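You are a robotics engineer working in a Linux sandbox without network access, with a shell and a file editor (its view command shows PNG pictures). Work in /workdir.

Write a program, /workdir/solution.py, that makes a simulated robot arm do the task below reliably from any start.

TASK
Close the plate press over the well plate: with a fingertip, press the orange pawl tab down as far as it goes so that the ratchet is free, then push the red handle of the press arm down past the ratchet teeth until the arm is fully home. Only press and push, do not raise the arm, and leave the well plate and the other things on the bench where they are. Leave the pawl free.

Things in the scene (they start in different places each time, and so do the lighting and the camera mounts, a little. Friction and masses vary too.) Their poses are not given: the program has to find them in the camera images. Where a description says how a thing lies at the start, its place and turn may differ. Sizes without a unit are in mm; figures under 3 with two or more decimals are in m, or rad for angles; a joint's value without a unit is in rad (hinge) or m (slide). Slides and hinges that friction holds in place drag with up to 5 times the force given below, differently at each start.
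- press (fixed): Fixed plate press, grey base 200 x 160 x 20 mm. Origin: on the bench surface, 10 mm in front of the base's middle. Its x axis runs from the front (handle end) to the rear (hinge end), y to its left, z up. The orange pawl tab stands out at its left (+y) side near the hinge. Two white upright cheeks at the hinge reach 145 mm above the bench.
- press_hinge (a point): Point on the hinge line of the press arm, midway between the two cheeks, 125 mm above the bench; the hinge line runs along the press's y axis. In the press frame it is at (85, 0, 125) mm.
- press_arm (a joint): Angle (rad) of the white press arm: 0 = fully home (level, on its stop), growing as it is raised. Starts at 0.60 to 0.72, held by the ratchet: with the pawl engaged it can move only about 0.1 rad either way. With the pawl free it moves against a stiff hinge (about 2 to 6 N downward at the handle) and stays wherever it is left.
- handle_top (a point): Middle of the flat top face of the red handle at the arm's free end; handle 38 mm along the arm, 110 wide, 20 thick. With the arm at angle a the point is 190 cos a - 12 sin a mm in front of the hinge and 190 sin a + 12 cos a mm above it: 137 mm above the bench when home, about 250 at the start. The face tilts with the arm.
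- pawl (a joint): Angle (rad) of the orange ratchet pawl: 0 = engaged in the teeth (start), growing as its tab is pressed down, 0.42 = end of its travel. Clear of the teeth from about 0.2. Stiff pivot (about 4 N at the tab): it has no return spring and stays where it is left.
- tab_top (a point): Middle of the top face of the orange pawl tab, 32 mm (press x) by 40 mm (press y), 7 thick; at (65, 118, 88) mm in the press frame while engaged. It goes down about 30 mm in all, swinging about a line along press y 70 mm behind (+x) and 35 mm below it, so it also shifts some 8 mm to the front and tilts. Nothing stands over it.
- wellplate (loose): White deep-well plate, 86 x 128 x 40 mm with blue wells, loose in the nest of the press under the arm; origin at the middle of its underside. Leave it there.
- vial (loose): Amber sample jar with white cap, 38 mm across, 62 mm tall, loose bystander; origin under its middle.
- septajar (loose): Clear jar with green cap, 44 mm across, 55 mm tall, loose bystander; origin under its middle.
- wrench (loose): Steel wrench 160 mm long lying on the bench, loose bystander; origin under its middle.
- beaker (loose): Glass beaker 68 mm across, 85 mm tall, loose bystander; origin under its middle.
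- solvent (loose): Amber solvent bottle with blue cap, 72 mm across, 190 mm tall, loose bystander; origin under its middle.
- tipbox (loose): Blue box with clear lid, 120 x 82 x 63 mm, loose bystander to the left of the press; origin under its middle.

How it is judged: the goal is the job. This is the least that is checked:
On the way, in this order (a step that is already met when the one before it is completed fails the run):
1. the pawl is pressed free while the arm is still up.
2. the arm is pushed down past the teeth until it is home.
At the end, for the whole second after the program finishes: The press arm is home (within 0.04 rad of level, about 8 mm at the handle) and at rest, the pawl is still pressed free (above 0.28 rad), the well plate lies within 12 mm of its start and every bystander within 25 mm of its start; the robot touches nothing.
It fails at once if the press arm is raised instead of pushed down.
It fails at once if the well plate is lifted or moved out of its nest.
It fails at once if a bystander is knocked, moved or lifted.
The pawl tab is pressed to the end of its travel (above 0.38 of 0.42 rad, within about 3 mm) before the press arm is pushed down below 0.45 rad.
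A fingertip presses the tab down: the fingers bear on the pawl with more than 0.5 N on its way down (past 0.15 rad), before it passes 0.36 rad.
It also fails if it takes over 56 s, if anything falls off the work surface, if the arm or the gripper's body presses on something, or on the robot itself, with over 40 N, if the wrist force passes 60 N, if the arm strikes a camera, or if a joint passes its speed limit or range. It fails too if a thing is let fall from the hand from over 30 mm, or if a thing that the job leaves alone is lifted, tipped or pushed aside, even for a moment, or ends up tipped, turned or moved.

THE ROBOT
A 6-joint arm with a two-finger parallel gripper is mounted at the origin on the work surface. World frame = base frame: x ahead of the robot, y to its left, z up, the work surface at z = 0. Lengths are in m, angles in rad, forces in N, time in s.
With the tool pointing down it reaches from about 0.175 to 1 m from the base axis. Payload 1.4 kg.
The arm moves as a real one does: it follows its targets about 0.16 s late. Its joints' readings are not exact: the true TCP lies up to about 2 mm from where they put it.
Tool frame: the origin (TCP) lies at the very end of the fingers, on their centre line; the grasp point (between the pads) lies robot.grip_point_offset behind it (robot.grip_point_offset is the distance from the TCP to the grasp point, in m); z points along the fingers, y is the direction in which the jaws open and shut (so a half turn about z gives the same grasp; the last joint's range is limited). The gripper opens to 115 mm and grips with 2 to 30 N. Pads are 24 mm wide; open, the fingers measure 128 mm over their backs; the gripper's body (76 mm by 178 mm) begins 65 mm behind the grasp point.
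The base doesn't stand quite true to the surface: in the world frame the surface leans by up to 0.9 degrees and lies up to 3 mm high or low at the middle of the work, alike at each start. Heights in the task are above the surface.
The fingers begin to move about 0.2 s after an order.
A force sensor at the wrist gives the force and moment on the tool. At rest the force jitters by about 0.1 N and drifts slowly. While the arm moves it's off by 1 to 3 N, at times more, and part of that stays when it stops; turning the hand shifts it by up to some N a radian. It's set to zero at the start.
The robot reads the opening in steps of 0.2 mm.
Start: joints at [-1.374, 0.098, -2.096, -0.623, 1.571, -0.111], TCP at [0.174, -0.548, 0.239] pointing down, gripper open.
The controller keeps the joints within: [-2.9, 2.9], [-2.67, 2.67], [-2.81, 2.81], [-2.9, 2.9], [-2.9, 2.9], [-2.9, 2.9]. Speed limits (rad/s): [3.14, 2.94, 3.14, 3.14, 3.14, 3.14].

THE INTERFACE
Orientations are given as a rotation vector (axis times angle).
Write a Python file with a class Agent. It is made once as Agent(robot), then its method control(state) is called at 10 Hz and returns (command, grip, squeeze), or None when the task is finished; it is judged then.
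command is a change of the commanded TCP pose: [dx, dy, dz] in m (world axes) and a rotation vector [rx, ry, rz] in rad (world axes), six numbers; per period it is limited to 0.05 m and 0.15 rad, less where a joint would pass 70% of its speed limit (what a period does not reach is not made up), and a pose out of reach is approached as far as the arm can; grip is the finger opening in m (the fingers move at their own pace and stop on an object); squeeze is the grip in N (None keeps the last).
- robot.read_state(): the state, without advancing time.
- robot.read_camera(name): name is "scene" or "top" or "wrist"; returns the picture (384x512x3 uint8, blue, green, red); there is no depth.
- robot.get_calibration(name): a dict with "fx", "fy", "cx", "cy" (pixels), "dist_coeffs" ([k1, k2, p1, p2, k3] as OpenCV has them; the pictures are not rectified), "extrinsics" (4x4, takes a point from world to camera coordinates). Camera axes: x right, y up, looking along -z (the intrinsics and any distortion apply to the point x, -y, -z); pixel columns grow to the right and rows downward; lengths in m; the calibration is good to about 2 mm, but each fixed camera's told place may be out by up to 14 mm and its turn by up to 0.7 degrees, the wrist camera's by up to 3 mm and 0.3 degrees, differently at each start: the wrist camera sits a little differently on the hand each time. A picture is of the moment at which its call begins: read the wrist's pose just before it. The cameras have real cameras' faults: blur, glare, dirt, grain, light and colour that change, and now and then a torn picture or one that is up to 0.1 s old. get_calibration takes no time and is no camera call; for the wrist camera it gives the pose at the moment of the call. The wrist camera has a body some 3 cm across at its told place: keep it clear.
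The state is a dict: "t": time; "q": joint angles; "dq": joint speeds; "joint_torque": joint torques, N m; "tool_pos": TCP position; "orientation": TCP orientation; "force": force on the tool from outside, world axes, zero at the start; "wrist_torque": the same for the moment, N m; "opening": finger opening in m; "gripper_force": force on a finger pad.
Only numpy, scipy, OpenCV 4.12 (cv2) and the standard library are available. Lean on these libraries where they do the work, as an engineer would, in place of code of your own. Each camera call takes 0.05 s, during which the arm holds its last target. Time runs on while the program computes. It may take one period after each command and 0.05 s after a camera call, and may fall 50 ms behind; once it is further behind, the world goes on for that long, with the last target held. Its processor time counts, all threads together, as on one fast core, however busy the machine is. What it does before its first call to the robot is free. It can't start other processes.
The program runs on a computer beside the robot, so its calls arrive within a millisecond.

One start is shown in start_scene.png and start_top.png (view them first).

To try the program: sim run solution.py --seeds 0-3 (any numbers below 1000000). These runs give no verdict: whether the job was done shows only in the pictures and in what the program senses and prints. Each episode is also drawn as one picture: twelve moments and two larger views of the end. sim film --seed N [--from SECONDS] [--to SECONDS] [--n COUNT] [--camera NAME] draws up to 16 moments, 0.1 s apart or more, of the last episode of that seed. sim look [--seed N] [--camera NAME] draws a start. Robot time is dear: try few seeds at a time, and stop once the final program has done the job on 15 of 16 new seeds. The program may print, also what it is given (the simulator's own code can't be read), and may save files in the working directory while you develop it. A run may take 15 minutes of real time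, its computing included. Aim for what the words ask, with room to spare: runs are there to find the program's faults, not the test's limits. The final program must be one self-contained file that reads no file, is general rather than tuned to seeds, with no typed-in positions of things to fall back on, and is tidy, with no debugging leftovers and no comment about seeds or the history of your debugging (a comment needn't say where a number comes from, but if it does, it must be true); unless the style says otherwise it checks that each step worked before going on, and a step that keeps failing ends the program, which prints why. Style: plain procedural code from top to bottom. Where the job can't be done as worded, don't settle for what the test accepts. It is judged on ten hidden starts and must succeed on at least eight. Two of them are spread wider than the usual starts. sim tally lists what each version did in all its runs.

View /workdir/start_scene.png

View /workdir/start_top.png

```bash
cd /workdir; ls -la; sim --help; sim run --help; sim look --help; sim film --help; python3 -V; nproc
```

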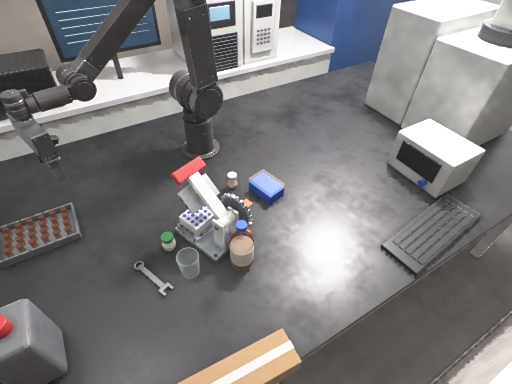

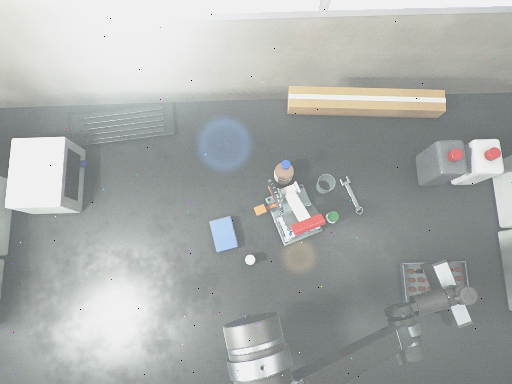

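```text
total 516
drwxr-xr-x  3 agent agent   4096 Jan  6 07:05 .
drwxr-xr-x 23 root  root    4096 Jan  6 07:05 ..
drwxr-xr-x  2 agent agent   4096 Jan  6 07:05 pics
-rw-r--r--  1 agent agent 241809 Jan  1  1970 start_scene.png
-rw-r--r--  1 agent agent 266333 Jan  1  1970 start_top.png
usage: sim [-h] {run,look,film,tally} ...

positional arguments:
  {run,look,film,tally}

options:
  -h, --help            show this help message and exit
usage: sim run [-h] [--seeds SEEDS] [--film] program

positional arguments:
  program

options:
  -h, --help     show this help message and exit
  --seeds SEEDS
  --film
usage: sim look [-h] [--seed SEED] [--camera CAMERA]

options:
  -h, --help       show this help message and exit
  --seed SEED
  --camera CAMERA
usage: sim film [-h] [--seed SEED] [--from START] [--to STOP] [--n N]
                [--camera CAMERA]

options:
  -h, --help       show this help message and exit
  --seed SEED
  --from START
  --to STOP
  --n N
  --camera CAMERA
Python 3.13.15
4
```

```bash
cd /workdir; for s in 0 1 2 3 4 5; do sim look --seed $s; done; sim look --seed 0 --camera wrist; ls pics; sim tally
```

```text
picture: /workdir/pics/look_1.png
picture: /workdir/pics/look_2.png
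picture: /workdir/pics/look_3.png
picture: /workdir/pics/look_4.png
picture: /workdir/pics/look_5.png
picture: /workdir/pics/look_6.png
picture: /workdir/pics/look_7.png
look_1.png
look_2.png
look_3.png
look_4.png
look_5.png
look_6.png
look_7.png
no runs yet
```

```bash
cd /workdir; python3 -c "
import cv2,numpy as np
im=[cv2.imread(f'pics/look_{i}.png') for i in range(1,8)]
print([i.shape for i in im])
cv2.imwrite('m.png',np.vstack([np.hstack(im[:3]),np.hstack(im[3:6])]))"
```

View /workdir/m.png

View /workdir/pics/look_7.png

```text
[(384, 512, 3), (384, 512, 3), (384, 512, 3), (384, 512, 3), (384, 512, 3), (384, 512, 3), (384, 512, 3)]
```

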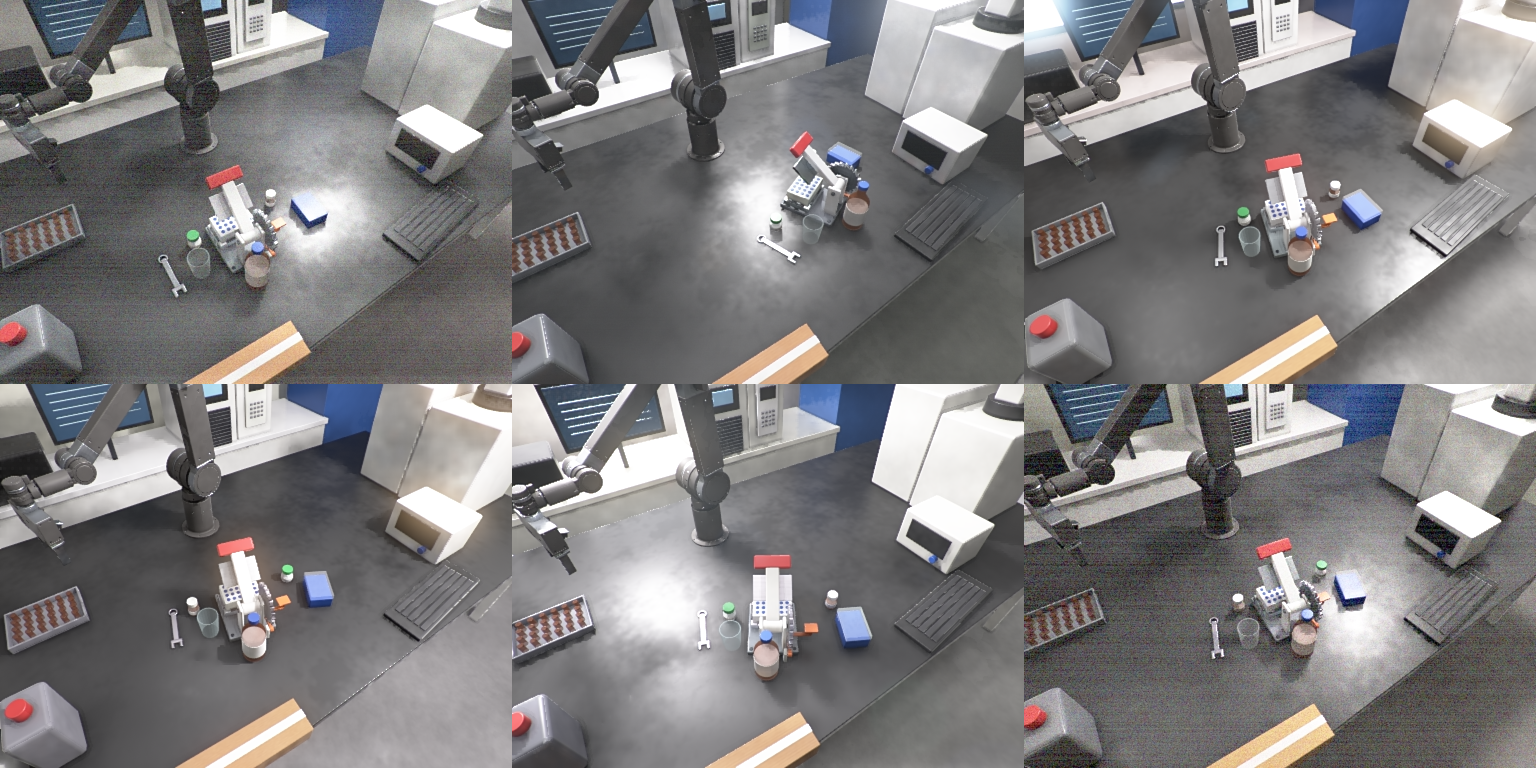

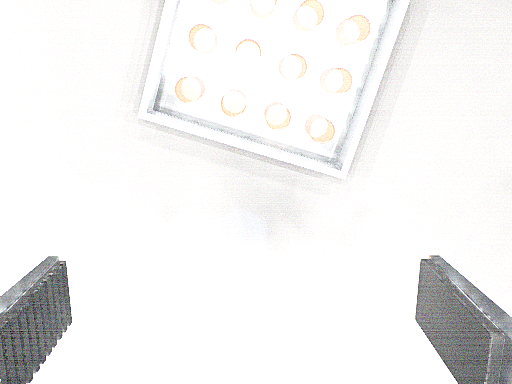

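```bash
cd /workdir; mkdir -p d; cat > probe0.py <<'E'
import numpy as np, cv2, pickle, time, os
class Agent:
    def __init__(s, robot):
        s.r=robot
    def control(s, st):
        r=s.r
        out={'st':st,'off':r.grip_point_offset}
        for n in ('scene','top','wrist'):
            out[n]=(r.get_calibration(n),[r.read_camera(n) for _ in range(3)])
        k=len([f for f in os.listdir('d') if f.startswith('p0')])
        pickle.dump(out,open(f'd/p0_{k}.pkl','wb'))
        if k==0:
            np.set_printoptions(precision=4,suppress=True)
            print(st, r.grip_point_offset, dir(r))
            for n in ('scene','top','wrist'): print(n,out[n][0])
        return None
E
sim run probe0.py --seeds 0-7; ls d
```

```text
seed 0: ran (1.75 s)
  peaks (forces smoothed over 0.04 s; joint_speed as a share of its limit): {'wrist_N': 0.02, 'joint_speed': 0.0}
seed 1: ran (1.75 s)
  peaks (forces smoothed over 0.04 s; joint_speed as a share of its limit): {'wrist_N': 0.02, 'joint_speed': 0.0}
seed 2: ran (1.75 s)
  peaks (forces smoothed over 0.04 s; joint_speed as a share of its limit): {'wrist_N': 0.02, 'joint_speed': 0.0}
seed 3: ran (1.75 s)
  peaks (forces smoothed over 0.04 s; joint_speed as a share of its limit): {'wrist_N': 0.02, 'joint_speed': 0.0}
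  printed:
    {'t': 0.0, 'q': array([-1.3744,  0.0986, -2.0972, -0.6224,  1.5708, -0.1114]), 'dq': array([-0.0015,  0.0017,  0.0003,  0.0023, -0.0004, -0.0017]), 'joint_torque': array([  0.0481, -17.5536,  14.1604,  -2.2797,   0.0115,  -0.0044]), 'tool_pos': array([ 0.174 , -0.5472,  0.2373]), 'orientation': array([-2.5343,  1.8536,  0.0029]), 'force': array([0., 0., 0.]), 'wrist_torque': array([-0.0092,  0.0014,  0.007 ]), 'gripper_force': 0.0, 'opening': 0.115056} 0.0115 ['IKError', '__class__', '__delattr__', '__dict__', '__dir__', '__doc__', '__eq__', '__format__', '__ge__', '__getattribute__', '__getstate__', '__gt__', '__hash__', '__init__', '__init_subclass__', '__le__', '__lt__', '__module__', '__ne__', '__new__', '__reduce__', '__reduce_ex__', '__repr__', '__setattr__', '__sizeof__', '__str__', '__subclasshook__', '__weakref__', 'get_calibration', 'grip_point_offset', 'read_camera', 'read_state']
    scene {'fx': 314.064, 'fy': 313.624, 'cx': 254.132, 'cy': 191.652, 'dist_coeffs': array([-0.0553,  0.0612, -0.0003,  0.0012, -0.0208]), 'extrinsics': array([[ 0.5429,  0.8398, -0.0052, -0.2448],
           [-0.6097,  0.3984,  0.6852,  0.2331],
           [ 0.5775, -0.3688,  0.7283, -1.4307],
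           [ 0.    ,  0.    ,  0.    ,  1.    ]])}
    top {'fx': 369.616, 'fy': 369.728, 'cx': 258.42266666666666, 'cy': 193.20133333333334, 'dist_coeffs': array([ 0.0059, -0.0444, -0.0001, -0.0001,  0.03  ]), 'extrinsics': array([[ 0.0233, -0.9997, -0.0046, -0.0352],
           [ 0.9845,  0.0222,  0.174 , -0.5201],
           [-0.1738, -0.0086,  0.9847, -1.378 ],
           [ 0.    ,  0.    ,  0.    ,  1.    ]])}
    wrist {'fx': 486.56000000000006, 'fy': 486.56000000000006, 'cx': 249.1, 'cy': 198.3, 'dist_coeffs': array([0.0151, 0.    , 0.    , 0.    , 0.    ]), 'extrinsics': array([[-0.9531, -0.3026, -0.    , -0.0022],
           [ 0.2922, -0.9202, -0.2607, -0.5208],
           [ 0.0789, -0.2485,  0.9654, -0.5417],
           [ 0.    ,  0.    ,  0.    ,  1.    ]])}
seed 4: ran (1.75 s)
  peaks (forces smoothed over 0.04 s; joint_speed as a share of its limit): {'wrist_N': 0.02, 'joint_speed': 0.0}
seed 5: ran (1.75 s)
  peaks (forces smoothed over 0.04 s; joint_speed as a share of its limit): {'wrist_N': 0.02, 'joint_speed': 0.0}
seed 6: ran (1.75 s)
  peaks (forces smoothed over 0.04 s; joint_speed as a share of its limit): {'wrist_N': 0.02, 'joint_speed': 0.0}
seed 7: ran (1.75 s)
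  peaks (forces smoothed over 0.04 s; joint_speed as a share of its limit): {'wrist_N': 0.02, 'joint_speed': 0.0}
8 run
p0_0.pkl
p0_1.pkl
p0_2.pkl
p0_3.pkl
p0_4.pkl
p0_5.pkl
p0_6.pkl
p0_7.pkl
```

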